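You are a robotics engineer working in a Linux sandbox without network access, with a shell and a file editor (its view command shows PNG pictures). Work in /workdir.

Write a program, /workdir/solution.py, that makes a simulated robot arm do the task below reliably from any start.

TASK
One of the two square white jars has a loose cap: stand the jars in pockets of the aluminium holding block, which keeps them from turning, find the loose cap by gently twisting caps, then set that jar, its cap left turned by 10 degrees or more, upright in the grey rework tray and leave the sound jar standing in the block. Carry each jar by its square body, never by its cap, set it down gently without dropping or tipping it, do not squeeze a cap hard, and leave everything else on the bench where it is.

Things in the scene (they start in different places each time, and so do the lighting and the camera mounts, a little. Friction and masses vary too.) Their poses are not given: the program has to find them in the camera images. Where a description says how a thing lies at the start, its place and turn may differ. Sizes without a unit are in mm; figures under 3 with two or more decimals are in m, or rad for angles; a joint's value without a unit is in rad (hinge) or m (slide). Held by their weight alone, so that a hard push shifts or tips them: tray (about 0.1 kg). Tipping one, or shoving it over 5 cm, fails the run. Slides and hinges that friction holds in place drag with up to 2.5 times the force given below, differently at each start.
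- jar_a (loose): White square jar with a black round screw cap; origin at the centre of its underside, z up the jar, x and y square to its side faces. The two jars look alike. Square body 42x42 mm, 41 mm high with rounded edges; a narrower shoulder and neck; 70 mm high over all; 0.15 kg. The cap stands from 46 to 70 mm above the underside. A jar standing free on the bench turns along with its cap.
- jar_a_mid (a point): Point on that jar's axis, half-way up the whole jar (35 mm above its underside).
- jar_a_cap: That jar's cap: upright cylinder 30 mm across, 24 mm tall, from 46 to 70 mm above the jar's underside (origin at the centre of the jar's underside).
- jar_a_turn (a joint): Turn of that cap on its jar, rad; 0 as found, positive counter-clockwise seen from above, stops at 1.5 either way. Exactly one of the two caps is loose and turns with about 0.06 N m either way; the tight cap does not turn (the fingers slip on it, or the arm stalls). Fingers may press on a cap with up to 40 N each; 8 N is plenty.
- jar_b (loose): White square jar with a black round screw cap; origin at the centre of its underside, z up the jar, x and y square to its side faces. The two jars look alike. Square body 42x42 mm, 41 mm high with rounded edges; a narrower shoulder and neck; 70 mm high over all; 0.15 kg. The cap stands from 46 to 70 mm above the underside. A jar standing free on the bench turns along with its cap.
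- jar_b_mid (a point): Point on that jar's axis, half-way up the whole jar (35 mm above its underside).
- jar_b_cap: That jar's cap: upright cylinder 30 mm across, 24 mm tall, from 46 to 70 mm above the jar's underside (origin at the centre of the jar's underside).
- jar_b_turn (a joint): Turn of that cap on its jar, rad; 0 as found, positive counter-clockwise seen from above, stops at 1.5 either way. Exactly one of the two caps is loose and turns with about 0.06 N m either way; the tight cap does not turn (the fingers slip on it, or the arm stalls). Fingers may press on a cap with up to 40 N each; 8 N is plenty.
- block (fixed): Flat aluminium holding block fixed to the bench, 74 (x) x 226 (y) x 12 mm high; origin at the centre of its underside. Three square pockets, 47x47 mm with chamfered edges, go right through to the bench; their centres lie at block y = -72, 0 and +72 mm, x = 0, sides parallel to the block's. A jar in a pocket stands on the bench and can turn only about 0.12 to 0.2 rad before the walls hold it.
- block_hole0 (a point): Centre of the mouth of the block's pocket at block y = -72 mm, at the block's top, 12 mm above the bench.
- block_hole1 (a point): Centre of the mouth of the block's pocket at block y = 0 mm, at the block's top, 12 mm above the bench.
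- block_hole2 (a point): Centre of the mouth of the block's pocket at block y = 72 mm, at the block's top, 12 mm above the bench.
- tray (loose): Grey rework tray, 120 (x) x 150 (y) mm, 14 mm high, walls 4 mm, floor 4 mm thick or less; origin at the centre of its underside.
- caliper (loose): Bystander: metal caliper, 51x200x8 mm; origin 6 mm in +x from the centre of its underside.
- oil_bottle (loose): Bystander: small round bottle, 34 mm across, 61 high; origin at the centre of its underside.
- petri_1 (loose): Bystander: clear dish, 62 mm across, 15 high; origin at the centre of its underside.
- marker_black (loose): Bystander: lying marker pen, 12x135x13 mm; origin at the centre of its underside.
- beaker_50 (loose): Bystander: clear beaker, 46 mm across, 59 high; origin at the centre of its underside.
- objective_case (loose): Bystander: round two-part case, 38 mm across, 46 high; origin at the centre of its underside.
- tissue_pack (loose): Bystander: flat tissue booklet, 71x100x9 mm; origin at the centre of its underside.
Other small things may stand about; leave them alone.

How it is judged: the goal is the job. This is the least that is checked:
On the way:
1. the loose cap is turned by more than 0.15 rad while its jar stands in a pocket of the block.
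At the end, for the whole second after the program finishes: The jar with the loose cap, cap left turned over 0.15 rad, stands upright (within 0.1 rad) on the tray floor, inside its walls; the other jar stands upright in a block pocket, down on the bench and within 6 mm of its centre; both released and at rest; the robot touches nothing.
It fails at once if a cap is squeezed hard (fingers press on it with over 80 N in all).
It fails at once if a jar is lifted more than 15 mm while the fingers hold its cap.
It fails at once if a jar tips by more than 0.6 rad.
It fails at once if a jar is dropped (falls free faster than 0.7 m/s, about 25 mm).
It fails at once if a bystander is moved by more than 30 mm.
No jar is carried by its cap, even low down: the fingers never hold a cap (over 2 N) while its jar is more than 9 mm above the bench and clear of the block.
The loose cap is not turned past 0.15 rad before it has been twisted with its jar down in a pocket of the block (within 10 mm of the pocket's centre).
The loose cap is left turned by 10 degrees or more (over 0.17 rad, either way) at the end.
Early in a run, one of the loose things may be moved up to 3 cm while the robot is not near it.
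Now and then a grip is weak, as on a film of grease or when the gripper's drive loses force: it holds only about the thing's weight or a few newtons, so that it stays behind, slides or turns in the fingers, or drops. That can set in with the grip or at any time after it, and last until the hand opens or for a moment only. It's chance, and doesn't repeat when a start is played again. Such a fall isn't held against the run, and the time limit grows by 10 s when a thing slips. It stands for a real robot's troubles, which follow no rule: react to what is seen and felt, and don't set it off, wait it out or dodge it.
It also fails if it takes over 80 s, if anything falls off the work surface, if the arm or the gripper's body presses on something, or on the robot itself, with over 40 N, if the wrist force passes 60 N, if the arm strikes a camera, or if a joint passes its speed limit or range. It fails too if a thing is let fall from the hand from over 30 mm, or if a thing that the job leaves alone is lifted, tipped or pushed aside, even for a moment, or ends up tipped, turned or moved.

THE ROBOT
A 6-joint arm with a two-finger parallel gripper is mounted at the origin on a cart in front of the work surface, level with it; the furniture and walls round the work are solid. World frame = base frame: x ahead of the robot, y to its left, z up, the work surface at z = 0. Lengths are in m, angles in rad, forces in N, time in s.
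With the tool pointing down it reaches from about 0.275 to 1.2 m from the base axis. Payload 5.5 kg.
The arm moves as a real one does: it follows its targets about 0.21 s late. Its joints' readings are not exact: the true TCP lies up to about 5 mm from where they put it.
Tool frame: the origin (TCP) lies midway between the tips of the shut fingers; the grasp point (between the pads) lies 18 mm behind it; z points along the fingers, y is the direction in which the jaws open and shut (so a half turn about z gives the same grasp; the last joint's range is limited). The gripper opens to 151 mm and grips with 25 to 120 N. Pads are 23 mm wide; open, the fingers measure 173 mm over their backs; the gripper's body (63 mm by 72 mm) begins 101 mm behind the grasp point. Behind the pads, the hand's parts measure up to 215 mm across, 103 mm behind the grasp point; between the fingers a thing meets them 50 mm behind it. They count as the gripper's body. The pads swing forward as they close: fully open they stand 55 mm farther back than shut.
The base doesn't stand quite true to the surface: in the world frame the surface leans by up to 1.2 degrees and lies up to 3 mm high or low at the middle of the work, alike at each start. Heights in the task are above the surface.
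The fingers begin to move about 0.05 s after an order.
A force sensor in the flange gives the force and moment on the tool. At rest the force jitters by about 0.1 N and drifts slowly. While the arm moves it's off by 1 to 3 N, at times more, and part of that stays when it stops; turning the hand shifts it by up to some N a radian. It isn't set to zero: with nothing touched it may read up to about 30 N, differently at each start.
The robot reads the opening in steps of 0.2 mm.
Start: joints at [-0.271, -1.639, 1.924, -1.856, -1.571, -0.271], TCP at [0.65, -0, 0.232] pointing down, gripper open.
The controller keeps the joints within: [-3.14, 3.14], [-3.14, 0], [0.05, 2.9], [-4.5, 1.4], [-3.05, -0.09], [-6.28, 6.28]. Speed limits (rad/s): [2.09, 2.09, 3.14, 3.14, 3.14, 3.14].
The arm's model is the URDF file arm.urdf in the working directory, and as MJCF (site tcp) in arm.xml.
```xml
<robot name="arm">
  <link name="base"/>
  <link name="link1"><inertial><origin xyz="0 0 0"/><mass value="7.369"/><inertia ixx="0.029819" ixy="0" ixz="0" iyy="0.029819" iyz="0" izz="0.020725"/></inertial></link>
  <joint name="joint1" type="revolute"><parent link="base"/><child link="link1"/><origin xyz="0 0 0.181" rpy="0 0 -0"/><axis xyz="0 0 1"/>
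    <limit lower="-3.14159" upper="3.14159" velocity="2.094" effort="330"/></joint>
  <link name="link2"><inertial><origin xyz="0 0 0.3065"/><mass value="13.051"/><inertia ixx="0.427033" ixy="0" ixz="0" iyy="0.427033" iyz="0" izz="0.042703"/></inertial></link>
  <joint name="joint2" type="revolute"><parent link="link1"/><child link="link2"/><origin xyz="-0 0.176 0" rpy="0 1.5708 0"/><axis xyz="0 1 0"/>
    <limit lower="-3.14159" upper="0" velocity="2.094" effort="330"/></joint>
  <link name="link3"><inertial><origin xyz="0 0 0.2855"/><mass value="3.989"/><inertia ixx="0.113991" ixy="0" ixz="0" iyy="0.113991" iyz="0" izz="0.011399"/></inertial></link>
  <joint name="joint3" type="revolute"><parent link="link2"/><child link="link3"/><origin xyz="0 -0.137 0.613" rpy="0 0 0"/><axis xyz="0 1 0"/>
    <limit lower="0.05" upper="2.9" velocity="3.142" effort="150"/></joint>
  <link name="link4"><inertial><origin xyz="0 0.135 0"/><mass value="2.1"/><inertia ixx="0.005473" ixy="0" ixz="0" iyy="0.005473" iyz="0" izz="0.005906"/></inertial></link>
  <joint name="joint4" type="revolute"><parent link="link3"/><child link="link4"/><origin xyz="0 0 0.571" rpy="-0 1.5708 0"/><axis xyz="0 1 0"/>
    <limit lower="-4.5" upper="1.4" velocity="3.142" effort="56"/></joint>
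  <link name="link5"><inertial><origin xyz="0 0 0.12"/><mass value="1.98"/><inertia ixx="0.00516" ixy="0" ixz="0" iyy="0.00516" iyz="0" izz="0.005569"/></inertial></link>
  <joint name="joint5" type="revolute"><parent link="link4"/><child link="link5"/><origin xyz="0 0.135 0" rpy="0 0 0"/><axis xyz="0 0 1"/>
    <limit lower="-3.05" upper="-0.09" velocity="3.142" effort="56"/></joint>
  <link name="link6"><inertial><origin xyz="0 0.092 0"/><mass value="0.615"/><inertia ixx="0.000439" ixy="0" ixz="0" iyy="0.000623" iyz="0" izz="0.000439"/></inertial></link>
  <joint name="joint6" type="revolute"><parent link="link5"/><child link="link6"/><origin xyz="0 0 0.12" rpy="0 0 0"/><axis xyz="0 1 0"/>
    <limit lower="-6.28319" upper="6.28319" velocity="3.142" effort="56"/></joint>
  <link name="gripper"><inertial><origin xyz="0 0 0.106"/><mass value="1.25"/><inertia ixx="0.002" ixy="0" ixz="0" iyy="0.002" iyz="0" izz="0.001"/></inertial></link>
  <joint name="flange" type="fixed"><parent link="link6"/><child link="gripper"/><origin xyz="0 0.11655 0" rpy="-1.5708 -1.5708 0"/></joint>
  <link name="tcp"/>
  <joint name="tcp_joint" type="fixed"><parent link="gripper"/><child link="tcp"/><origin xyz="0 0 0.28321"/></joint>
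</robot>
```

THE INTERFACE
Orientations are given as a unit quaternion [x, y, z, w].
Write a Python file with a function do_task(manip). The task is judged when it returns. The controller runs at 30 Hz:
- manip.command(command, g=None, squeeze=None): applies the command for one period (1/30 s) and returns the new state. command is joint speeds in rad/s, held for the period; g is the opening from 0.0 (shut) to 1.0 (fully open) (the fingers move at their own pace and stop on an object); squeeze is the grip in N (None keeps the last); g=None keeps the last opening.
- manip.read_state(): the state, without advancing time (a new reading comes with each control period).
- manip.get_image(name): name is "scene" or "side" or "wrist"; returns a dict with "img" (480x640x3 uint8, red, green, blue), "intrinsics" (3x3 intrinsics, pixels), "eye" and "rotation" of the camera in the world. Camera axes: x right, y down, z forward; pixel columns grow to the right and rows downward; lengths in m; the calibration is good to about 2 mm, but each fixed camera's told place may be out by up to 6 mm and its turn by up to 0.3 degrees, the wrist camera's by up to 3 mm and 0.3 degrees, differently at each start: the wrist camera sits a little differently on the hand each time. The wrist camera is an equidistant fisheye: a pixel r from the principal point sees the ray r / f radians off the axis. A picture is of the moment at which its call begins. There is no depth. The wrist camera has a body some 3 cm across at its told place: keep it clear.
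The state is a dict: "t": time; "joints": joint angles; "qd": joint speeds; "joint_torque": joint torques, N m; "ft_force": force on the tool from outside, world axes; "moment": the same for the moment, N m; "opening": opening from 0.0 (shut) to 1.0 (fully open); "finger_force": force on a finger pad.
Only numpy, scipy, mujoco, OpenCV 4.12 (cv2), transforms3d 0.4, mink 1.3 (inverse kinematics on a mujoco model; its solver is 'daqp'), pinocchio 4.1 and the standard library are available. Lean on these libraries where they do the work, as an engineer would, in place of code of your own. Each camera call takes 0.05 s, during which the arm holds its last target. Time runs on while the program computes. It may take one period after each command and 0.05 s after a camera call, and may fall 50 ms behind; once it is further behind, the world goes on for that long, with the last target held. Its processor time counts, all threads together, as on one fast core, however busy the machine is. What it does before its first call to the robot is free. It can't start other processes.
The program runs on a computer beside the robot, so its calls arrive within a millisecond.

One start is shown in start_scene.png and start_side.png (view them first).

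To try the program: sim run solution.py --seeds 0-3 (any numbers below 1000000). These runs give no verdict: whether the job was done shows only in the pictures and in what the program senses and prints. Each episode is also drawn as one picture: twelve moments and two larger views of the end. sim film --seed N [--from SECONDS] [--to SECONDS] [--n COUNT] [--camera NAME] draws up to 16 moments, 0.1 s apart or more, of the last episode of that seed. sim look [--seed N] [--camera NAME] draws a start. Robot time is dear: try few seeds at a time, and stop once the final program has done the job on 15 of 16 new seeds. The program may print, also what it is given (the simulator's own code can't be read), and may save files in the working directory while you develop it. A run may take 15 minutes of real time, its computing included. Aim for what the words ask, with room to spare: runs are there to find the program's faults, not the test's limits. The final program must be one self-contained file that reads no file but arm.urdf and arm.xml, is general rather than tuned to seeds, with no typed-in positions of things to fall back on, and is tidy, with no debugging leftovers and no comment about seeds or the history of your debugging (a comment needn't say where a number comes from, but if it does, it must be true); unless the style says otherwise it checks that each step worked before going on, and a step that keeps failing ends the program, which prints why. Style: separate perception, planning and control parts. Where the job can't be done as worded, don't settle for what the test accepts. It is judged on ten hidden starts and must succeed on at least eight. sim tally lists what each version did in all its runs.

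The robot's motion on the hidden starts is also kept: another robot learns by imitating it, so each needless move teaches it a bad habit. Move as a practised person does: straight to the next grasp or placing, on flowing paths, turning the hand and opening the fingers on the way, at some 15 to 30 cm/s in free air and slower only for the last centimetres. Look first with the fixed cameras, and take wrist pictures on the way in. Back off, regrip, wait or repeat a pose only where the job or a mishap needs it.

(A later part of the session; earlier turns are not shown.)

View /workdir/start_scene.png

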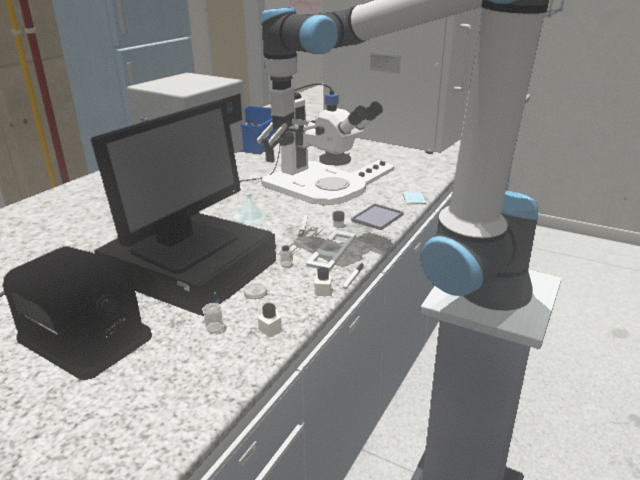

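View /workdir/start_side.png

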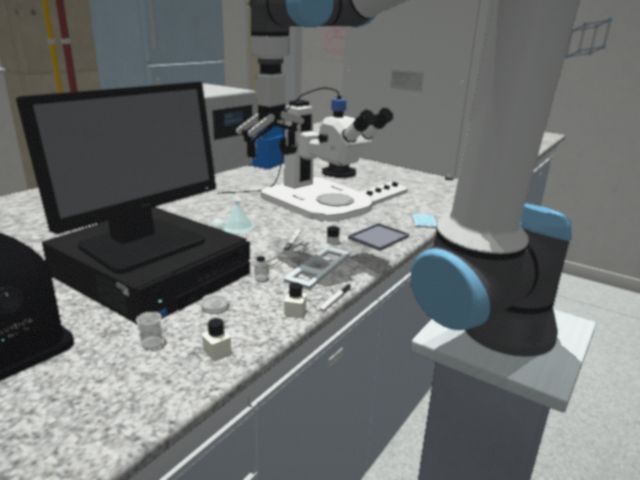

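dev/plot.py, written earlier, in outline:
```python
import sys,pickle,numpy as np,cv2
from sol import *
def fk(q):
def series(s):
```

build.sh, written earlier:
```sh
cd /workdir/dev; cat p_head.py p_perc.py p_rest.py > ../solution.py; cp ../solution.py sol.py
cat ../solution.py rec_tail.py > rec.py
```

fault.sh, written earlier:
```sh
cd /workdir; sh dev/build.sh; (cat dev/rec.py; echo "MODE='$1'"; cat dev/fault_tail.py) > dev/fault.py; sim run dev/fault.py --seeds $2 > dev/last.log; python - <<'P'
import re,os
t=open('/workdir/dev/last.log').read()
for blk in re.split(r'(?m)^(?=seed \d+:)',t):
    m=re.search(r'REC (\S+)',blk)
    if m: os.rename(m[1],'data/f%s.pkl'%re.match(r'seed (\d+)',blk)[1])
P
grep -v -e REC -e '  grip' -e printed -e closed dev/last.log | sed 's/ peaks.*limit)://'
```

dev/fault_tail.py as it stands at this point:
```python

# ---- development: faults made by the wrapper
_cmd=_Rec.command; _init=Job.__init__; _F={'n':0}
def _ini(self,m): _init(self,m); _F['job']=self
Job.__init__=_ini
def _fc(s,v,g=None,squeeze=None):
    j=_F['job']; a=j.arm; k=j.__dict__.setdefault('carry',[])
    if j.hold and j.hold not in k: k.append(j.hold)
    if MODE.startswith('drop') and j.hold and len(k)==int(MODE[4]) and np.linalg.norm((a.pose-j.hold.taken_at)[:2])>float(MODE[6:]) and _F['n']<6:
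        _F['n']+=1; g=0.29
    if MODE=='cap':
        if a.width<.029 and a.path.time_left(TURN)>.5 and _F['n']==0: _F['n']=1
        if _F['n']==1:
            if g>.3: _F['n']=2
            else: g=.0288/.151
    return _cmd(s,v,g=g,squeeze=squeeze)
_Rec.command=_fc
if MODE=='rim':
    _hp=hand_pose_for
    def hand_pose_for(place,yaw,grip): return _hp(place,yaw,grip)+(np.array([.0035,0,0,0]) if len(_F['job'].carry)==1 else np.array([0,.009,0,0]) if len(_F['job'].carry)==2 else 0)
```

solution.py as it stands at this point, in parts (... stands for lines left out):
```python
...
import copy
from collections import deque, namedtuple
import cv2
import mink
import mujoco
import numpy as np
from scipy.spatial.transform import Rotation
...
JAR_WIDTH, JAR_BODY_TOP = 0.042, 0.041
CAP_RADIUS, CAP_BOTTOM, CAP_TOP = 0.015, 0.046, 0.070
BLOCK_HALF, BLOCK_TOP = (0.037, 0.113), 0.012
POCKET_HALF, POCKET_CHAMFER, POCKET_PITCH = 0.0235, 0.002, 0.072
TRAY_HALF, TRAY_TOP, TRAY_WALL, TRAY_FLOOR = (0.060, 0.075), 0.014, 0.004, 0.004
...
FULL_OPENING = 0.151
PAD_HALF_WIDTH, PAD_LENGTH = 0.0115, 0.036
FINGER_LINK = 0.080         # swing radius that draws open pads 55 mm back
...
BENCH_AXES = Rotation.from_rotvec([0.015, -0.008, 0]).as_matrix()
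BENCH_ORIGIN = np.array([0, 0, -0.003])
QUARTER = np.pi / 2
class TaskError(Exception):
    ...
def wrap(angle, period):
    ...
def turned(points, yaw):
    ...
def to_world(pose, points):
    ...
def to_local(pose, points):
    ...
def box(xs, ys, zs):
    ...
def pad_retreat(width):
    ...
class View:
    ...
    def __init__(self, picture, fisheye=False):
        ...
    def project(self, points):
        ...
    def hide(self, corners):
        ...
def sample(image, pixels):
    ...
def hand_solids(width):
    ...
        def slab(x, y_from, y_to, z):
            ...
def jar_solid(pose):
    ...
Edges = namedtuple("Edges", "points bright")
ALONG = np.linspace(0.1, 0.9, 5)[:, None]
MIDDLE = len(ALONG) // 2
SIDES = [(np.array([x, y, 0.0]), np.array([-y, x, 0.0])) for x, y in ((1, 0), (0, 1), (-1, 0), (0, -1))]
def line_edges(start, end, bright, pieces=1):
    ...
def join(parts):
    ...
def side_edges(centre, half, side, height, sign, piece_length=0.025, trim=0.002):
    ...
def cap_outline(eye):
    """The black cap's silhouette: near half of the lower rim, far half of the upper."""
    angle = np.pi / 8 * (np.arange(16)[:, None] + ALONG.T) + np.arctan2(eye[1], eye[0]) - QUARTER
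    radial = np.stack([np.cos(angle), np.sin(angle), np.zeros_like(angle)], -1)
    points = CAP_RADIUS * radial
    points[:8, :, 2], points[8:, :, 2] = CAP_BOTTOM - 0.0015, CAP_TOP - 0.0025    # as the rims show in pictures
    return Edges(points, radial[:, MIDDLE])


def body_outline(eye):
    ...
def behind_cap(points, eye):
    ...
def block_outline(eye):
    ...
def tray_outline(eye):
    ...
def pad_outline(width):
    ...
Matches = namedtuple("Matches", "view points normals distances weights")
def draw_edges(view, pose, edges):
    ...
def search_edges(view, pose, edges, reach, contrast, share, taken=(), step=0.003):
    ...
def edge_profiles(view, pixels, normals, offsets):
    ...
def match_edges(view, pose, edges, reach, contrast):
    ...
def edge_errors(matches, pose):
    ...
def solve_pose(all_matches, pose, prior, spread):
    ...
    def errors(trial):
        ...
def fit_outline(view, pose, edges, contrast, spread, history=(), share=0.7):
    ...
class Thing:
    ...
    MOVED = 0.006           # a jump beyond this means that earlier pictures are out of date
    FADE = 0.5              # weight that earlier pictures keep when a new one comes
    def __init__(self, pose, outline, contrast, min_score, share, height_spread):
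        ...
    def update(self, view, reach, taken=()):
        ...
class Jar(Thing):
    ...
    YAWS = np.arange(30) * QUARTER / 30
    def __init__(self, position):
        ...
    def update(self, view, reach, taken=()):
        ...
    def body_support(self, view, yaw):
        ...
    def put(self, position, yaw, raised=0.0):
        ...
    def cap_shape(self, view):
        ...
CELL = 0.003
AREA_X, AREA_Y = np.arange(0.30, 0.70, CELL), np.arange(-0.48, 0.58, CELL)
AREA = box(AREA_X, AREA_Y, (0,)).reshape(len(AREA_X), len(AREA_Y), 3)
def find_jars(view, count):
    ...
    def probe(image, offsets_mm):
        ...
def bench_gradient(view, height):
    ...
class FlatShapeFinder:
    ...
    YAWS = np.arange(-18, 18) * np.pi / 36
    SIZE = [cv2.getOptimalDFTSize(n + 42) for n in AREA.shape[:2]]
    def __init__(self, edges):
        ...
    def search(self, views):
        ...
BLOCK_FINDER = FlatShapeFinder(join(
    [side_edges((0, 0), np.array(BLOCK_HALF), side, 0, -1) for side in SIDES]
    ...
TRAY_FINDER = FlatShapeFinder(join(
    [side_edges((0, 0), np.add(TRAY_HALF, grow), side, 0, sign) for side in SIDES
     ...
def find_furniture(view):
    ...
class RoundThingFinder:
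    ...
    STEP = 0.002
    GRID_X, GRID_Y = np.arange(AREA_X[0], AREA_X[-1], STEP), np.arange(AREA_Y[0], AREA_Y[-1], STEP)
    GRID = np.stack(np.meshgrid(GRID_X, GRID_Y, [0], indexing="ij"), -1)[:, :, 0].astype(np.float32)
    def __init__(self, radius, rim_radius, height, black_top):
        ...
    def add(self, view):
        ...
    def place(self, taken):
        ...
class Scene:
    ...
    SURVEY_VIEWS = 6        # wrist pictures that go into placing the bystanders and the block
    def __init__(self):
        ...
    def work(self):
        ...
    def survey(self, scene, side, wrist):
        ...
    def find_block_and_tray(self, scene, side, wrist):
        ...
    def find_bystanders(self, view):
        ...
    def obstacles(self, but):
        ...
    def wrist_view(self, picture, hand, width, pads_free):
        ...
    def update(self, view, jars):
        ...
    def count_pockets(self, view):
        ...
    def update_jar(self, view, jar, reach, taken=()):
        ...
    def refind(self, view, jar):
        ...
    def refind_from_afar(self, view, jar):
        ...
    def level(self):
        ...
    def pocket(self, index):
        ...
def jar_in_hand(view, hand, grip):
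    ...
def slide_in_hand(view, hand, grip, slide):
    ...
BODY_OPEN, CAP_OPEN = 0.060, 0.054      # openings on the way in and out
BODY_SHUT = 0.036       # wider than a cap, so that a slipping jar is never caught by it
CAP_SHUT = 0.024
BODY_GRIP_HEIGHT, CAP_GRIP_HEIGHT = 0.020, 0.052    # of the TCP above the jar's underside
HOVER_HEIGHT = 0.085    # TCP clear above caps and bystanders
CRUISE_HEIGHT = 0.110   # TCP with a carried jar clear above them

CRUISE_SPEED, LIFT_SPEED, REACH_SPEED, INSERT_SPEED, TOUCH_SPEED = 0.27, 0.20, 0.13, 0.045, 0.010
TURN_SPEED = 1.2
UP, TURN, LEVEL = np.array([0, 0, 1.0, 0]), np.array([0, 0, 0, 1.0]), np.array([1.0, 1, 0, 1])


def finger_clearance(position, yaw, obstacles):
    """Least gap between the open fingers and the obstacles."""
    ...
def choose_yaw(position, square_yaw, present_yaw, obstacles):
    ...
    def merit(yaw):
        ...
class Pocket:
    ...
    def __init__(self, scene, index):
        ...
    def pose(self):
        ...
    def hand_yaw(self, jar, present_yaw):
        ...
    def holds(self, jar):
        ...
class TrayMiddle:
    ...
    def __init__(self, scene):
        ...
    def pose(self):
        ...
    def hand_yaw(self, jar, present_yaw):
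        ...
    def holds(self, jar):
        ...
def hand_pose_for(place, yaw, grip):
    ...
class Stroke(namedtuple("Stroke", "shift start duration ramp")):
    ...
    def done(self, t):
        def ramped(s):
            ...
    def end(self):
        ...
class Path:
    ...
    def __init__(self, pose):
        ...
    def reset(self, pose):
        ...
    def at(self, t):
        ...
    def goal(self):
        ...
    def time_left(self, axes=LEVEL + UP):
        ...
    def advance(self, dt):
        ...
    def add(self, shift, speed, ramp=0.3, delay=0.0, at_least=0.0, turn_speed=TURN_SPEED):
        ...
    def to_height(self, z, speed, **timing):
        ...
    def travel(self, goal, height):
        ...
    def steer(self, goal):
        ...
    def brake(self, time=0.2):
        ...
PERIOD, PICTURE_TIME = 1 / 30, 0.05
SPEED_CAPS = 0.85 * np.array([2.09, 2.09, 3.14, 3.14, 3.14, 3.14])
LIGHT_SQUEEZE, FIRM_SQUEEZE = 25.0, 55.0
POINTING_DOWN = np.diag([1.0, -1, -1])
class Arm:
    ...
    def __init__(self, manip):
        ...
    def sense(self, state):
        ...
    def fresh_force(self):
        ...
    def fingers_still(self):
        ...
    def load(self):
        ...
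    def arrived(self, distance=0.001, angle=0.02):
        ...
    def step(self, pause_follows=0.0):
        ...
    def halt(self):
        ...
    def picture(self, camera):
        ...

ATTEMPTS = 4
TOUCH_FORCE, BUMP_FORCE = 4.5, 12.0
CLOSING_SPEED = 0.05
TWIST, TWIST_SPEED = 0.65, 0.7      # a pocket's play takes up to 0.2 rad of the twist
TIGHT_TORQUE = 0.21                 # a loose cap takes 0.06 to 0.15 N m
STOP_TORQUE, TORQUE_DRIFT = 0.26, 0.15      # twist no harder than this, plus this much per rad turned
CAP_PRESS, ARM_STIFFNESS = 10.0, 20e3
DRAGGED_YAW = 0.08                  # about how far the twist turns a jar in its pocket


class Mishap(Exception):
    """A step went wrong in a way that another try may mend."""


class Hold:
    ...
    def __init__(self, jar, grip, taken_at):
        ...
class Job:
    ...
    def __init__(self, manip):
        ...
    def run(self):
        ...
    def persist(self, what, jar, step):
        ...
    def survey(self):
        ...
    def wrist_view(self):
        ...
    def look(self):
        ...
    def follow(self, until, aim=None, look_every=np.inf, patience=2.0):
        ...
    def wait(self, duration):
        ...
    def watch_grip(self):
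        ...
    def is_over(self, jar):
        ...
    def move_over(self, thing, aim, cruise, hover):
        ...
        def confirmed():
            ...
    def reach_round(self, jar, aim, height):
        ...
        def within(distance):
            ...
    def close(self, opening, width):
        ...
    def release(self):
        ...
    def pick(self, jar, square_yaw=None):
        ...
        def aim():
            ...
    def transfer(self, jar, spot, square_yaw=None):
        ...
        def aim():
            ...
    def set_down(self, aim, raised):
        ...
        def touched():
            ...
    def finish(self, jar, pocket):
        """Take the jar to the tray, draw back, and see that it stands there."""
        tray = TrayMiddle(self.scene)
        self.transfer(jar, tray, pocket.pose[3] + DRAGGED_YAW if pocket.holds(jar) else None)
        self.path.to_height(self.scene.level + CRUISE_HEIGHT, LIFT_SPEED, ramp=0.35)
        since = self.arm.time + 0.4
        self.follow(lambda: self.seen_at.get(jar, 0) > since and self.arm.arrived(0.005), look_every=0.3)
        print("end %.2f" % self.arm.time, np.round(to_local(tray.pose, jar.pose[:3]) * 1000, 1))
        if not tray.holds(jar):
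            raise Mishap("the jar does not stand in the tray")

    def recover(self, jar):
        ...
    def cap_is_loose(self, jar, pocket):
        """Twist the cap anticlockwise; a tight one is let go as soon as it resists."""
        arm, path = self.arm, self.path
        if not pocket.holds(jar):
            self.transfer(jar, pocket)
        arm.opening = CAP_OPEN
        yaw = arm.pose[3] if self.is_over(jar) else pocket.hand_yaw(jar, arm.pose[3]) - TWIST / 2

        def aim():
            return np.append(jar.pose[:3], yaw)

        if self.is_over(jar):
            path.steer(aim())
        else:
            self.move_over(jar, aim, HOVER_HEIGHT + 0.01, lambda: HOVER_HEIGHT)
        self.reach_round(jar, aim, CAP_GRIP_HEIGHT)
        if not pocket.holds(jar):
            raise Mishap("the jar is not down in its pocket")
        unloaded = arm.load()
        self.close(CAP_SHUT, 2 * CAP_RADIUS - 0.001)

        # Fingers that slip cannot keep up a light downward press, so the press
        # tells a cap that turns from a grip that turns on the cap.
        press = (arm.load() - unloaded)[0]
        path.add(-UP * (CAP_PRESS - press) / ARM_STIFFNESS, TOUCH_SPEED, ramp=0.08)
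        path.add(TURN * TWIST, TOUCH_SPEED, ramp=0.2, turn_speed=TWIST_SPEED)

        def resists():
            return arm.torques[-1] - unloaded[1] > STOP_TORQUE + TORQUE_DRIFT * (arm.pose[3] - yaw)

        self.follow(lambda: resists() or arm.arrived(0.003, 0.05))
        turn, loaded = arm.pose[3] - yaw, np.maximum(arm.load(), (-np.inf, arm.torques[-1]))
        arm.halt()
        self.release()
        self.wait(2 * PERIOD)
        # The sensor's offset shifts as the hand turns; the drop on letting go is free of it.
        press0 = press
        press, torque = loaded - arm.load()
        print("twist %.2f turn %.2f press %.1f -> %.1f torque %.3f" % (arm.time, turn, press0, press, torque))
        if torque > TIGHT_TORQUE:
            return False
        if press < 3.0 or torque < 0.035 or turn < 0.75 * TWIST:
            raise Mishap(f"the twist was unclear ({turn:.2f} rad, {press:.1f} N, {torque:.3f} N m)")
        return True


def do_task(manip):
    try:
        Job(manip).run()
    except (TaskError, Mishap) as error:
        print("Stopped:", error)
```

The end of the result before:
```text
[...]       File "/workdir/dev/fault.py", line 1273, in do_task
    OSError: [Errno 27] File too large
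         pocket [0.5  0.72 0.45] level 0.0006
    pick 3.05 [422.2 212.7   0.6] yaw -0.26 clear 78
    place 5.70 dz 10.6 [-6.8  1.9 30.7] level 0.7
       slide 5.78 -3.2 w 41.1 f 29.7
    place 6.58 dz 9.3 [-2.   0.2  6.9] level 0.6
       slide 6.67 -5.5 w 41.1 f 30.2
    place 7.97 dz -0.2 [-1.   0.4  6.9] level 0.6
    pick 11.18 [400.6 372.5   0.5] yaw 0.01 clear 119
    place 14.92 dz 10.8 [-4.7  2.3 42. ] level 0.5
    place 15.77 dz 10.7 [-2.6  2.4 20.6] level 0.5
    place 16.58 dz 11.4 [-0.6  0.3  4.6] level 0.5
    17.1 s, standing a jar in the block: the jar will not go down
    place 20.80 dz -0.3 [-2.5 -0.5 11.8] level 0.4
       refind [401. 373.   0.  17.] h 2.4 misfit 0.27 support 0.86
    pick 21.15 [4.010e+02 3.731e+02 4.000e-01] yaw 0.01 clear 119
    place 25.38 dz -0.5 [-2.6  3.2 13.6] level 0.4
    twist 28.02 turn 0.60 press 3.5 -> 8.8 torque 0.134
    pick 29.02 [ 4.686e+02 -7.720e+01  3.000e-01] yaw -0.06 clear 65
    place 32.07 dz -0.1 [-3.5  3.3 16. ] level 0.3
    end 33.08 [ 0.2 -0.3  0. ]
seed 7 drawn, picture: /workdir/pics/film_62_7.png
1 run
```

```bash
cd /workdir/dev; sed -i 's/g=.0288\/.151/g=GG\/.151/' fault_tail.py; sed -i '1a GG=.0292' fault_tail.py; sh fault.sh cap 3,13; python - <<'E'
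import plot,pickle,numpy as np,shutil
np.set_printoptions(precision=2,suppress=True,linewidth=220)
for s in (3,13,4):
    shutil.copy('../data/f%d.pkl'%s,'../data/r999.pkl'); d=plot.series(999); k=np.where(d['w']<30)[0]; k=k[k<k[0]+48]; k=np.r_[k[0]-2,k[::3],k[-1]+3]
    print(s); print('Fz',d['F'][k,2]-d['F'][k[0],2]); print('z ',d['P'][k,2]*1000); print('M ',d['M'][k]-d['M'][k[0]]); print('ff',d['ff'][k]); print(np.unique(np.round(np.diff(d['t']),3),return_counts=True))
E
rm ../data/r999.pkl
```

```text
seed 3: ran (27.32 s)
  {'wrist_N': 17.07, 'joint_speed': 0.51}
         pocket [0.4  0.56 0.31] level 0.0003
    pick 3.20 [3.992e+02 2.962e+02 3.000e-01] yaw 0.86 clear 38
    place 6.57 dz -0.4 [-3.6  1.2 16.3] level 0.3
    pick 9.50 [4.504e+02 3.495e+02 3.000e-01] yaw -0.17 clear 48
    place 13.53 dz -0.8 [-2.1  2.5 10.8] level 0.3
    twist 16.17 turn 0.60 press 2.8 -> 1.5 torque 0.259
    twist 20.35 turn 0.60 press 6.7 -> 8.9 torque 0.106
    pick 21.12 [480.9 106.3   0.6] yaw 0.19 clear 64
    place 25.00 dz 0.1 [-0.3  2.1  4.9] level 0.6
    end 26.02 [ 0.1  0.4 -0. ]
seed 13: ran (23.07 s)
  {'wrist_N': 19.32, 'joint_speed': 0.34}
         pocket [0.47 0.69 0.42] level 0.0011
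    pick 2.95 [444.5 215.4   1.1] yaw 0.33 clear 82
    place 6.10 dz -0.6 [-7.5  1.5 16.8] level 1.3
    pick 9.45 [412.5 418.8   1.3] yaw 0.06 clear 105
    place 13.80 dz -0.4 [-3.9  2.9 14. ] level 1.3
    twist 16.47 turn 0.60 press 5.6 -> 3.1 torque 0.074
    pick 17.47 [482.9 -53.3   1.3] yaw -0.17 clear 55
    place 20.75 dz 0.1 [-3.2  3.2 18.1] level 1.1
    end 21.77 [ 0.5 -0.1  0. ]
seed 3 drawn, picture: /workdir/pics/film_64_3.png
seed 13 drawn, picture: /workdir/pics/film_64_13.png
2 run
3
Fz [ 0.    1.93  3.16  0.04  1.95  3.9   5.17  7.57  5.    2.44  1.83  1.27  1.8   1.16  1.07 -0.3 ]
z  [52.14 52.23 52.5  52.37 52.32 52.3  52.28 52.3  52.21 52.2  52.13 52.08 52.04 52.01 52.   51.98]
M  [ 0.    0.   -0.    0.01  0.02  0.03  0.06  0.17  0.25  0.2   0.27  0.22  0.24  0.19  0.26  0.01]
ff [ 0.    3.11 24.69 10.16  9.9   9.97 10.03 10.31 10.16  9.87  9.86  9.85  9.83  9.82  9.84  0.  ]
(array([0.03, 0.08]), array([627,  61]))
13
Fz [0.   2.24 4.81 0.51 2.06 2.99 4.14 3.55 4.   4.16 4.15 3.43 4.3  3.86 3.8  0.31]
z  [53.08 53.18 53.46 53.33 53.29 53.27 53.25 53.25 53.25 53.25 53.25 53.25 53.25 53.25 53.25 53.15]
M  [ 0.   -0.01  0.    0.01  0.05  0.04  0.08  0.05  0.07  0.08  0.08  0.05  0.04  0.02  0.03 -0.05]
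ff [ 0.    3.   24.56  9.86  9.58  9.62  9.74  9.73  9.74  9.75  9.75  9.75  9.75  9.75  9.75  0.  ]
(array([0.03, 0.08]), array([522,  52]))
4
Fz [0.   2.42 3.86 3.56 4.69 4.93 6.35 4.69 5.79 6.19 5.42 4.75 5.32 5.13 5.11 0.66]
z  [50.08 50.17 50.43 50.44 50.41 50.4  50.38 50.38 50.38 50.38 50.39 50.39 50.4  50.4  50.39 50.18]
M  [0.   0.   0.   0.01 0.03 0.04 0.08 0.05 0.07 0.06 0.06 0.07 0.06 0.07 0.07 0.  ]
ff [ 0.    3.34 24.69 24.68 24.78 24.81 24.89 24.91 24.9  24.87 24.85 24.83 24.83 24.84 24.85  0.  ]
(array([0.03, 0.08]), array([630,  64]))
```

```bash
cd /workdir/dev; python - <<'E'
import re
def sub(t,a,b):
    assert a in t, a
    return t.replace(a,b)
p=open('p_perc.py').read()
p=re.sub(r'(?m)^ +print\(" .*\n','',p)
p=sub(p,"    points = CAP_RADIUS * radial\n    points[:8, :, 2], points[8:, :, 2] = CAP_BOTTOM - 0.0015, CAP_TOP - 0.0025    # as the rims show in pictures","    points = (CAP_RADIUS + 0.0002) * radial        # sizes as they show in the pictures\n    points[:8, :, 2], points[8:, :, 2] = CAP_BOTTOM - 0.0015, CAP_TOP - 0.0025")
open('p_perc.py','w').write(p)
r=open('p_rest.py').read()
r=re.sub(r'(?m)^ +(if abs\(hold.slide\) > 0.001: )?print\("( |pick|place|end|twist).*\n','',r)
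r=sub(r,"        press0 = press\n","")
r=sub(r,"= 10.0, 20e3","= 10.0, 14e3")
r=sub(r,"0.13, 0.045, 0.010","0.13, 0.04, 0.010")
r=sub(r,"if press < 3.0 or torque < 0.035 or","if press < LEAST_PRESS or torque < LEAST_TORQUE or")
r=sub(r,"DRAGGED_YAW","LEAST_PRESS, LEAST_TORQUE = 2.5, 0.035      # what a cap that really turns must leave on the sensor\nDRAGGED_YAW",) if False else r.replace("DRAGGED_YAW = ","LEAST_PRESS, LEAST_TORQUE = 2.5, 0.035      # what a cap that really turns must leave on the sensor\nDRAGGED_YAW = ")
r=sub(r,'''        if torque > TIGHT_TORQUE:
            return False
''','''        print(f"{arm.time:.1f} s, cap twisted by {turn:.2f} rad: {torque:.3f} N m, press {press:.1f} N")
        if torque > TIGHT_TORQUE:
            return False
''')
r=sub(r,'''        Job(manip).run()
''','''        Job(manip).run()
        print("Done: the jar with the loose cap stands in the tray.")
''')
open('p_rest.py','w').write(r)
E
sh build.sh; sed -n '/^# PLANNING/,$p' ../solution.py; awk 'length>120' ../solution.py; wc -l ../solution.py
```

```text
# PLANNING
# =============================================================================

BODY_OPEN, CAP_OPEN = 0.060, 0.054      # openings on the way in and out
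BODY_SHUT = 0.036       # wider than a cap, so that a slipping jar is never caught by it
CAP_SHUT = 0.024
BODY_GRIP_HEIGHT, CAP_GRIP_HEIGHT = 0.020, 0.052    # of the TCP above the jar's underside
HOVER_HEIGHT = 0.085    # TCP clear above caps and bystanders
CRUISE_HEIGHT = 0.110   # TCP with a carried jar clear above them

CRUISE_SPEED, LIFT_SPEED, REACH_SPEED, INSERT_SPEED, TOUCH_SPEED = 0.27, 0.20, 0.13, 0.04, 0.010
TURN_SPEED = 1.2
UP, TURN, LEVEL = np.array([0, 0, 1.0, 0]), np.array([0, 0, 0, 1.0]), np.array([1.0, 1, 0, 1])


def finger_clearance(position, yaw, obstacles):
    """Least gap between the open fingers and the obstacles."""
    local = to_local(np.array([*position[:2], 0, yaw]), obstacles * (1, 1, 0))[:, :2]
    outside = np.maximum(np.abs(local) - (0.018, BODY_OPEN / 2 + 0.02), 0)
    return (np.linalg.norm(outside, axis=1) - obstacles[:, 2]).min(initial=np.inf)


def choose_yaw(position, square_yaw, present_yaw, obstacles):
    """The hand's yaw square to a jar or pocket: first room for the fingers, then least turning."""
    def merit(yaw):
        room = min(finger_clearance(position, yaw, obstacles), 0.015)
        return room - 0.003 * abs(yaw - present_yaw) - 0.003 * abs(yaw)

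    return max(wrap(square_yaw, QUARTER) + QUARTER * np.array([-1, 0, 1]), key=merit)


class Pocket:
    """A pocket of the block as a place for a jar."""

    raised = 0.0

    def __init__(self, scene, index):
        self.scene, self.index, self.holder = scene, index, scene.block

    @property
    def pose(self):
        return self.scene.pocket(self.index)

    def hand_yaw(self, jar, present_yaw):
        return choose_yaw(self.pose, self.pose[3], present_yaw, self.scene.obstacles(jar))

    def holds(self, jar):
        return jar.raised == 0 and np.linalg.norm((jar.pose - self.pose)[:2]) < 0.005


class TrayMiddle:
    """The middle of the tray as a place for a jar."""

    raised = TRAY_FLOOR

    def __init__(self, scene):
        self.scene, self.holder = scene, scene.tray

    @property
    def pose(self):
        return self.holder.pose + UP * TRAY_FLOOR

    def hand_yaw(self, jar, present_yaw):
        return present_yaw

    def holds(self, jar):
        room = np.array(TRAY_HALF) - TRAY_WALL - JAR_WIDTH / np.sqrt(2)
        return bool(np.all(np.abs(to_local(self.pose, jar.pose[:3])[:2]) < room))


def hand_pose_for(place, yaw, grip):
    """Where the hand must be for a jar held at grip, in the hand's frame, to stand at this place."""
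    return np.append(place[:3] - turned(grip, yaw), yaw)


class Stroke(namedtuple("Stroke", "shift start duration ramp")):
    """A straight move that speeds up and slows down smoothly over the time ramp."""

    def done(self, t):
        def ramped(s):
            u = min(max(s / self.ramp, 0), 1)
            return self.ramp * (u ** 3 - u ** 4 / 2) + max(s - self.ramp, 0)

        run = self.duration - self.ramp
        return (ramped(t - self.start) - ramped(t - self.start - run)) / run

    @property
    def end(self):
        return self.start + self.duration


class Path:
    """The hand's path as a sum of overlapping strokes, which blend into one flowing motion."""

    def __init__(self, pose):
        self.now = 0.0
        self.reset(pose)

    def reset(self, pose):
        self.origin, self.strokes = np.array(pose), []

    def at(self, t):
        return self.origin + sum(stroke.shift * stroke.done(t) for stroke in self.strokes)

    @property
    def goal(self):
        return self.origin + sum(stroke.shift for stroke in self.strokes)

    def time_left(self, axes=LEVEL + UP):
        ends = [stroke.end for stroke in self.strokes if np.any(stroke.shift * axes)]
        return max(ends + [self.now]) - self.now

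    def advance(self, dt):
        self.now += dt
        self.origin = self.origin + sum(s.shift for s in self.strokes if s.end <= self.now)
        self.strokes = [s for s in self.strokes if s.end > self.now]

    def add(self, shift, speed, ramp=0.3, delay=0.0, at_least=0.0, turn_speed=TURN_SPEED):
        """Lay one more stroke on the path; returns its duration."""
        run = max(np.linalg.norm(shift[:3]) / speed, abs(shift[3]) / turn_speed, ramp, at_least - ramp)
        self.strokes.append(Stroke(shift, self.now + delay, run + ramp, ramp))
        return run + ramp

    def to_height(self, z, speed, **timing):
        return self.add(UP * (z - self.goal[2]), speed, **timing)

    def travel(self, goal, height):
        """Arc over to above the goal at this height.

        From below, rise first. From above, sink on the way, and draw back from
        the tall equipment at the rear of the bench before swinging across.
        """
        rise, across = height - self.goal[2], LEVEL * (goal - self.goal)
        if rise > 0:
            delay = 0.45 * self.to_height(height, LIFT_SPEED, ramp=0.35)
            self.add(across, CRUISE_SPEED, ramp=0.5, delay=delay)
        else:
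            back = across * (1, 0, 0, 0)
            duration = max(self.add(back, 0.7 * CRUISE_SPEED, ramp=0.5),
                           self.add(across - back, 0.8 * CRUISE_SPEED, ramp=0.5))
            self.to_height(height, LIFT_SPEED, ramp=0.5, at_least=duration)

    def steer(self, goal):
        """Bend the path towards a corrected goal, within the time that is left if that will do."""
        shift = LEVEL * (goal - self.goal)
        if np.linalg.norm(shift[:2]) > 0.0003 or abs(shift[3]) > 0.015:
            size = np.linalg.norm(shift[:2]) / 0.03 + abs(shift[3])
            waiting = max([s.start - self.now for s in self.strokes if np.any(s.shift * LEVEL)] + [0])
            self.add(shift, REACH_SPEED, ramp=min(0.12 + 0.3 * size, 0.35), delay=waiting,
                     at_least=self.time_left(LEVEL) - waiting)

    def brake(self, time=0.2):
        """Drop what is planned and run out smoothly."""
        here = self.at(self.now)
        shift = (self.at(self.now + 1e-3) - here) / 1e-3 * time
        self.reset(here - shift / 2)
        self.strokes.append(Stroke(shift, self.now - time, 2 * time, time))


# =============================================================================
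# CONTROL
# =============================================================================

PERIOD, PICTURE_TIME = 1 / 30, 0.05
SPEED_CAPS = 0.85 * np.array([2.09, 2.09, 3.14, 3.14, 3.14, 3.14])
LIGHT_SQUEEZE, FIRM_SQUEEZE = 25.0, 55.0
POINTING_DOWN = np.diag([1.0, -1, -1])


class Arm:
    """Makes the arm follow a Path, tool square to the bench, and reads its senses."""

    def __init__(self, manip):
        model = mujoco.MjModel.from_xml_path("arm.xml")
        self.target, self.measured = mink.Configuration(model), mink.Configuration(model)
        self.tcp_task = mink.FrameTask("tcp", "site", position_cost=1.0, orientation_cost=0.3)
        self.limits = [mink.ConfigurationLimit(model)]
        self.manip = manip
        self.forces, self.torques, self.widths = deque(maxlen=15), deque(maxlen=3), deque(maxlen=3)
        self.sense(manip.read_state())
        self.target.update(self.state["joints"])
        self.path = Path(self.pose)
        self.clock = self.time
        self.opening, self.squeeze = self.width, LIGHT_SQUEEZE

    def sense(self, state):
        self.state, self.time = state, state["t"]
        self.measured.update(state["joints"])
        tcp = self.measured.get_transform_frame_to_world("tcp", "site").as_matrix()
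        axes = BENCH_AXES.T @ tcp[:3, :3]
        self.pose = np.append((tcp[:3, 3] - BENCH_ORIGIN) @ BENCH_AXES, np.arctan2(axes[1, 0], axes[0, 0]))
        self.width, self.finger_force = state["opening"] * FULL_OPENING, state["finger_force"]
        self.widths.append(self.width)
        self.forces.append(state["ft_force"] @ BENCH_AXES)
        self.torques.append(state["moment"] @ tcp[:3, 2])

    @property
    def fresh_force(self):
        """Force that has come on within the last moments; free of the sensor's offset and drift."""
        return self.forces[-1] - np.median(list(self.forces)[:9], 0)

    @property
    def fingers_still(self):
        return np.ptp(self.widths) < 0.0005

    def load(self):
        """Upward force and twisting moment on the tool, a little smoothed; offsets included."""
        return np.array([np.mean(list(self.forces)[-2:], 0)[2], np.mean(self.torques)])

    def arrived(self, distance=0.001, angle=0.02):
        error = self.path.goal - self.pose
        return np.linalg.norm(error[:3]) < distance and abs(error[3]) < angle

    def step(self, pause_follows=0.0):
        """One control period. The target runs ahead of a pause and catches up after it."""
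        dt = np.clip(self.time + PERIOD + pause_follows / 2 - self.clock, 0, 1.8 * PERIOD)
        self.clock = max(self.clock + dt, self.time + PERIOD)
        self.path.advance(dt)
        pose = self.path.at(self.path.now)
        axes = BENCH_AXES @ Rotation.from_euler("z", pose[3]).as_matrix() @ POINTING_DOWN
        self.tcp_task.set_target(mink.SE3.from_rotation_and_translation(
            mink.SO3.from_matrix(axes), BENCH_AXES @ pose[:3] + BENCH_ORIGIN))
        before = self.target.q
        for _ in range(2):
            speeds = mink.solve_ik(self.target, [self.tcp_task], 1.0, "daqp", 1e-9, limits=self.limits)
            self.target.integrate_inplace(speeds, 1.0)
        speeds = (self.target.q - before) / PERIOD
        speeds /= max(np.abs(speeds / SPEED_CAPS).max(), 1)
        self.target.update(before + speeds * PERIOD)
        self.sense(self.manip.command(speeds, g=min(self.opening / FULL_OPENING, 1), squeeze=self.squeeze))

    def halt(self):
        """Stop pressing on at once: take the target back to where the lagging arm is."""
        self.path.reset(self.pose)

    def picture(self, camera):
        """A picture, with the hand's pose and opening at its moment."""
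        self.step(PICTURE_TIME)
        picture, pose, width = self.manip.get_image(camera), self.pose, self.width
        self.time += PICTURE_TIME
        return picture, pose, width


# =============================================================================
# TASK
# =============================================================================

ATTEMPTS = 4
TOUCH_FORCE, BUMP_FORCE = 4.5, 12.0
CLOSING_SPEED = 0.05
TWIST, TWIST_SPEED = 0.65, 0.7      # a pocket's play takes up to 0.2 rad of the twist
TIGHT_TORQUE = 0.21                 # a loose cap takes 0.06 to 0.15 N m
STOP_TORQUE, TORQUE_DRIFT = 0.26, 0.15      # twist no harder than this, plus this much per rad turned
CAP_PRESS, ARM_STIFFNESS = 10.0, 14e3
LEAST_PRESS, LEAST_TORQUE = 2.5, 0.035      # what a cap that really turns must leave on the sensor
DRAGGED_YAW = 0.08                  # about how far the twist turns a jar in its pocket


class Mishap(Exception):
    """A step went wrong in a way that another try may mend."""


class Hold:
    """A jar in the hand: its place in the hand's frame, and where the hand took it."""

    def __init__(self, jar, grip, taken_at):
        self.jar, self.grip, self.taken_at = jar, grip, taken_at
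        self.slide = 0.0
        self.may_go_back = True


class Job:
    """The steps of the task. Each checks its outcome and raises a Mishap if it is wrong."""

    def __init__(self, manip):
        self.scene = Scene()
        self.arm = Arm(manip)
        self.path = self.arm.path
        self.hold = None
        self.seen_at = {}
        self.last_look = -np.inf

    def run(self):
        scene = self.scene
        self.survey()
        first, second = sorted(scene.jars, key=lambda jar: np.linalg.norm((jar.pose - self.arm.pose)[:2]))
        self.persist("picking up the first jar", first, lambda: self.pick(first))
        near, far = sorted((Pocket(scene, -1), Pocket(scene, 1)),
                           key=lambda pocket: np.linalg.norm((pocket.pose - second.pose)[:2]))
        pockets = {first: near, second: far}
        for jar, pocket in pockets.items():
            self.persist("standing a jar in the block", jar, lambda: self.transfer(jar, pocket))
        for jar in (second, first):
            if self.persist("twisting a cap", jar, lambda: self.cap_is_loose(jar, pockets[jar])):
                self.persist("setting the jar in the tray", jar, lambda: self.finish(jar, pockets[jar]))
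                return
        raise TaskError("neither cap gave way")

    def persist(self, what, jar, step):
        trouble = None
        for _ in range(ATTEMPTS):
            try:
                if trouble:
                    self.recover(jar)
                return step()
            except Mishap as mishap:
                trouble = mishap
                print(f"{self.arm.time:.1f} s, {what}: {trouble}")
        raise TaskError(f"{what} keeps failing: {trouble}")

    # ---- Looking and moving

    def survey(self):
        self.arm.opening = BODY_OPEN
        wrist = self.scene.wrist_view(*self.arm.picture("wrist"), pads_free=False)
        for _ in range(ATTEMPTS):
            scene, side = (View(self.arm.picture(name)[0]) for name in ("scene", "side"))
            if self.scene.survey(scene, side, wrist):
                return
        raise TaskError("the two jars are not to be seen")

    def wrist_view(self):
        arm = self.arm
        pads_free = arm.fingers_still and not self.hold and arm.pose[2] > HOVER_HEIGHT
        picture, hand, width = arm.picture("wrist")
        self.last_look = arm.time
        return self.scene.wrist_view(picture, hand, width, pads_free), hand

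    def look(self):
        view, hand = self.wrist_view()
        jars, hold = self.scene.jars, self.hold
        if hold:
            hold.slide = slide_in_hand(view, hand, hold.grip, hold.slide)
            view.hide(jar_solid(np.append(to_world(hand, hold.grip - (0, 0, hold.slide)), hand[3])))
            jars = [jar for jar in jars if jar is not hold.jar]
        for thing in self.scene.update(view, jars):
            self.seen_at[thing] = self.arm.time

    def follow(self, until, aim=None, look_every=np.inf, patience=2.0):
        """Follow the path until a condition holds, steering for aim() after each wrist picture."""
        deadline = self.arm.time + self.path.time_left() + patience
        while not until():
            if self.arm.time > deadline:
                raise Mishap("the hand did not get there, or did not see what it should")
            if self.arm.time - self.last_look >= look_every:
                self.look()
                if aim:
                    self.path.steer(aim())
            else:
                self.arm.step()
                self.scene.work()
            if self.hold:
                self.watch_grip()

    def wait(self, duration):
        end = self.arm.time + duration
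        self.follow(lambda: self.arm.time >= end - 1e-6)

    def watch_grip(self):
        """Tighten a slipping grip, give up a lift that has hardly begun, and notice a lost jar."""
        arm, hold = self.arm, self.hold
        if arm.width < BODY_SHUT + 0.002 and arm.finger_force < LIGHT_SQUEEZE / 3:
            hold.jar.put(arm.pose, arm.pose[3])
            self.hold = None
            raise Mishap("the jar slipped out of the fingers")
        limp = arm.finger_force < LIGHT_SQUEEZE / 3
        if limp or hold.slide > 0.002:
            arm.squeeze = FIRM_SQUEEZE
        if np.linalg.norm((self.path.at(self.path.now) - hold.taken_at)[:2]) > 0.015:
            hold.may_go_back = False
        if hold.may_go_back and (limp or hold.slide > 0.005):
            raise Mishap("the grip is too weak")

    def is_over(self, jar):
        return np.linalg.norm((jar.pose - self.arm.pose)[:2]) < 0.007

    def move_over(self, thing, aim, cruise, hover):
        """Travel to hover height above aim(), until a close look at the thing has confirmed it."""
        arm, path = self.arm, self.path
        path.travel(aim(), self.scene.level + cruise)
        self.follow(lambda: path.time_left(LEVEL) < 0.3, aim, look_every=0.25)
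        path.to_height(self.scene.level + hover(), LIFT_SPEED, ramp=0.35)
        since = arm.time

        def confirmed():
            off = path.goal - arm.pose
            return self.seen_at.get(thing, 0) > since and np.linalg.norm(off[:2]) < 0.008 and abs(off[3]) < 0.15

        self.follow(confirmed, aim, look_every=0.15, patience=1.2)

    def reach_round(self, jar, aim, height):
        """Bring the open fingers to this height on the jar, looking on the way and feeling for bumps."""
        arm = self.arm

        def within(distance):
            if arm.fresh_force[2] > BUMP_FORCE:
                arm.halt()
                self.path.to_height(self.scene.level + HOVER_HEIGHT, REACH_SPEED)
                self.follow(lambda: arm.arrived(0.005))
                raise Mishap("the fingers came down on something")
            return arm.arrived(distance, 15 * distance)

        self.path.to_height(self.scene.level + jar.raised + height, REACH_SPEED, ramp=0.28)
        self.follow(lambda: within(0.022), aim, look_every=0.2)
        self.follow(lambda: within(0.002))

    def close(self, opening, width):
        """Close on something of about this width, slowly for the last millimetres."""
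        arm = self.arm
        arm.opening, arm.squeeze = width + 0.005, LIGHT_SQUEEZE
        self.follow(lambda: arm.width < width + 0.013 or arm.finger_force > 2)
        while arm.opening > opening:
            arm.opening = max(arm.opening - CLOSING_SPEED * PERIOD, opening)
            arm.step()
        self.follow(lambda: arm.fingers_still)
        if abs(arm.width - width) > 0.004 or arm.finger_force < LIGHT_SQUEEZE / 2:
            raise Mishap(f"poor grip ({arm.width * 1000:.0f} mm, {arm.finger_force:.0f} N)")

    def release(self):
        arm = self.arm
        free = min(arm.width + 0.005, BODY_OPEN - 0.003)
        self.hold, arm.opening, arm.squeeze = None, BODY_OPEN, LIGHT_SQUEEZE
        self.follow(lambda: arm.width > free)

    # ---- Carrying a jar

    def pick(self, jar, square_yaw=None):
        """Take a jar by its body. square_yaw is its yaw, if that is known better than it is seen."""
        arm, path = self.arm, self.path
        arm.opening = BODY_OPEN

        def aim():
            yaw, square = path.goal[3], jar.yaw if square_yaw is None else square_yaw
            if not jar.votes.any():
                return np.append(jar.pose[:3], yaw)
            if self.is_over(jar) or (path.time_left(LEVEL) < 0.3 and abs(wrap(square - yaw, QUARTER)) < 0.15):
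                return np.append(jar.pose[:3], yaw + wrap(square - yaw, QUARTER))
            return np.append(jar.pose[:3], choose_yaw(jar.pose, square, yaw, self.scene.obstacles(jar)))

        if self.is_over(jar):
            path.steer(aim())
            self.follow(lambda: path.time_left(LEVEL) < 0.5)
        else:
            self.move_over(jar, aim, CRUISE_HEIGHT, lambda: HOVER_HEIGHT + jar.raised)
        self.reach_round(jar, aim, BODY_GRIP_HEIGHT)
        self.close(BODY_SHUT, JAR_WIDTH)
        view, hand = self.wrist_view()
        grip = jar_in_hand(view, hand, to_local(hand, jar.pose[:3]))
        if grip is None:
            raise Mishap("the jar does not show between the fingers")
        self.hold = Hold(jar, grip, hand)

    def transfer(self, jar, spot, square_yaw=None):
        """Get a jar to a spot, from the hand or from wherever it stands."""
        if not self.hold:
            if spot.holds(jar):
                return
            self.pick(jar, square_yaw)
        hold = self.hold
        twist = spot.hand_yaw(jar, self.arm.pose[3]) - spot.pose[3]

        def aim():
            return hand_pose_for(spot.pose, spot.pose[3] + twist, hold.grip)

        self.move_over(spot.holder, aim, CRUISE_HEIGHT, lambda: 0.024 - hold.grip[2] + max(hold.slide, 0))
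        self.set_down(aim, spot.raised)

    def set_down(self, aim, raised):
        """Lower the jar until it is felt to stand, and let go. aim() is the hand's pose then."""
        arm, path, hold = self.arm, self.path, self.hold
        hold.may_go_back = False
        self.follow(lambda: path.time_left(UP) < 0.25, aim, look_every=0.2)
        floor = aim()[2]

        def touched():
            return arm.fresh_force[2] > TOUCH_FORCE and arm.pose[2] < floor + max(hold.slide, 0) + 0.03

        for _ in range(3):
            expected = floor + max(hold.slide, 0)
            path.to_height(min(expected + 0.004, path.goal[2]), INSERT_SPEED, ramp=0.2)
            path.to_height(floor - 0.005, TOUCH_SPEED, ramp=0.2, delay=max(path.time_left(UP) - 0.25, 0))
            self.follow(lambda: arm.pose[2] < expected + 0.03 or touched(), aim, look_every=0.15)
            self.follow(lambda: arm.arrived() or touched())
            push = arm.fresh_force
            arm.halt()
            if arm.pose[2] > expected + 0.006:
                self.look()         # the jar may just have slid since the last picture
            if arm.pose[2] < floor + max(hold.slide, 0) + 0.006:
                hold.jar.put(to_world(arm.pose, hold.grip), arm.pose[3], raised)
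                self.release()
                return
            # On the pocket's rim: ease off, and give way to the chamfer's sideways push.
            path.add(np.append(0.002 * push[:2] / max(np.linalg.norm(push[:2]), 3), (0.003, 0)), INSERT_SPEED, ramp=0.15)
            self.follow(arm.arrived)
        raise Mishap("the jar will not go down")

    def finish(self, jar, pocket):
        """Take the jar to the tray, draw back, and see that it stands there."""
        tray = TrayMiddle(self.scene)
        self.transfer(jar, tray, pocket.pose[3] + DRAGGED_YAW if pocket.holds(jar) else None)
        self.path.to_height(self.scene.level + CRUISE_HEIGHT, LIFT_SPEED, ramp=0.35)
        since = self.arm.time + 0.4
        self.follow(lambda: self.seen_at.get(jar, 0) > since and self.arm.arrived(0.005), look_every=0.3)
        if not tray.holds(jar):
            raise Mishap("the jar does not stand in the tray")

    def recover(self, jar):
        """After a mishap: put back what is held, open the hand, and find the jar again."""
        arm, path, hold = self.arm, self.path, self.hold
        path.brake()
        if hold and (not hold.may_go_back or (arm.pose - hold.taken_at)[2] - hold.slide > 0.003):
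            hold.may_go_back = False
            if np.linalg.norm((path.goal - hold.taken_at)[:2]) > 0.04:
                path.travel(hold.taken_at, self.scene.level + CRUISE_HEIGHT)
            else:
                path.steer(hold.taken_at)
            self.follow(lambda: path.time_left(LEVEL) < 0.2, look_every=0.25)
            path.to_height(min(hold.taken_at[2] + hold.slide + 0.02, path.goal[2]), LIFT_SPEED)
            self.set_down(lambda: hold.taken_at, jar.raised)
        self.release()
        self.follow(lambda: arm.fingers_still and arm.arrived(0.008, 0.1))
        if self.scene.refind(self.wrist_view()[0], jar):
            return
        for from_afar in (False, True):
            if from_afar and not self.scene.refind_from_afar(View(arm.picture("scene")[0]), jar):
                break
            # From a little behind the place, the fingers hide nothing of it.
            path.travel(np.append(jar.pose[:3] - turned((0.04, 0, 0), arm.pose[3]), arm.pose[3]),
                        self.scene.level + CRUISE_HEIGHT + 0.02)
            self.follow(lambda: arm.arrived(0.005, 0.1))
            if self.scene.refind(self.wrist_view()[0], jar):
                return
        raise TaskError("the jar is not to be seen standing upright")

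    # ---- Testing a cap

    def cap_is_loose(self, jar, pocket):
        """Twist the cap anticlockwise; a tight one is let go as soon as it resists."""
        arm, path = self.arm, self.path
        if not pocket.holds(jar):
            self.transfer(jar, pocket)
        arm.opening = CAP_OPEN
        yaw = arm.pose[3] if self.is_over(jar) else pocket.hand_yaw(jar, arm.pose[3]) - TWIST / 2

        def aim():
            return np.append(jar.pose[:3], yaw)

        if self.is_over(jar):
            path.steer(aim())
        else:
            self.move_over(jar, aim, HOVER_HEIGHT + 0.01, lambda: HOVER_HEIGHT)
        self.reach_round(jar, aim, CAP_GRIP_HEIGHT)
        if not pocket.holds(jar):
            raise Mishap("the jar is not down in its pocket")
        unloaded = arm.load()
        self.close(CAP_SHUT, 2 * CAP_RADIUS - 0.001)

        # Fingers that slip cannot keep up a light downward press, so the press
        # tells a cap that turns from a grip that turns on the cap.
        press = (arm.load() - unloaded)[0]
        path.add(-UP * (CAP_PRESS - press) / ARM_STIFFNESS, TOUCH_SPEED, ramp=0.08)
        path.add(TURN * TWIST, TOUCH_SPEED, ramp=0.2, turn_speed=TWIST_SPEED)

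        def resists():
            return arm.torques[-1] - unloaded[1] > STOP_TORQUE + TORQUE_DRIFT * (arm.pose[3] - yaw)

        self.follow(lambda: resists() or arm.arrived(0.003, 0.05))
        turn, loaded = arm.pose[3] - yaw, np.maximum(arm.load(), (-np.inf, arm.torques[-1]))
        arm.halt()
        self.release()
        self.wait(2 * PERIOD)
        # The sensor's offset shifts as the hand turns; the drop on letting go is free of it.
        press, torque = loaded - arm.load()
        print(f"{arm.time:.1f} s, cap twisted by {turn:.2f} rad: {torque:.3f} N m, press {press:.1f} N")
        if torque > TIGHT_TORQUE:
            return False
        if press < LEAST_PRESS or torque < LEAST_TORQUE or turn < 0.75 * TWIST:
            raise Mishap(f"the twist was unclear ({turn:.2f} rad, {press:.1f} N, {torque:.3f} N m)")
        return True


def do_task(manip):
    try:
        Job(manip).run()
        print("Done: the jar with the loose cap stands in the tray.")
    except (TaskError, Mishap) as error:
        print("Stopped:", error)
            path.add(np.append(0.002 * push[:2] / max(np.linalg.norm(push[:2]), 3), (0.003, 0)), INSERT_SPEED, ramp=0.15)
1248 ../solution.py
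```

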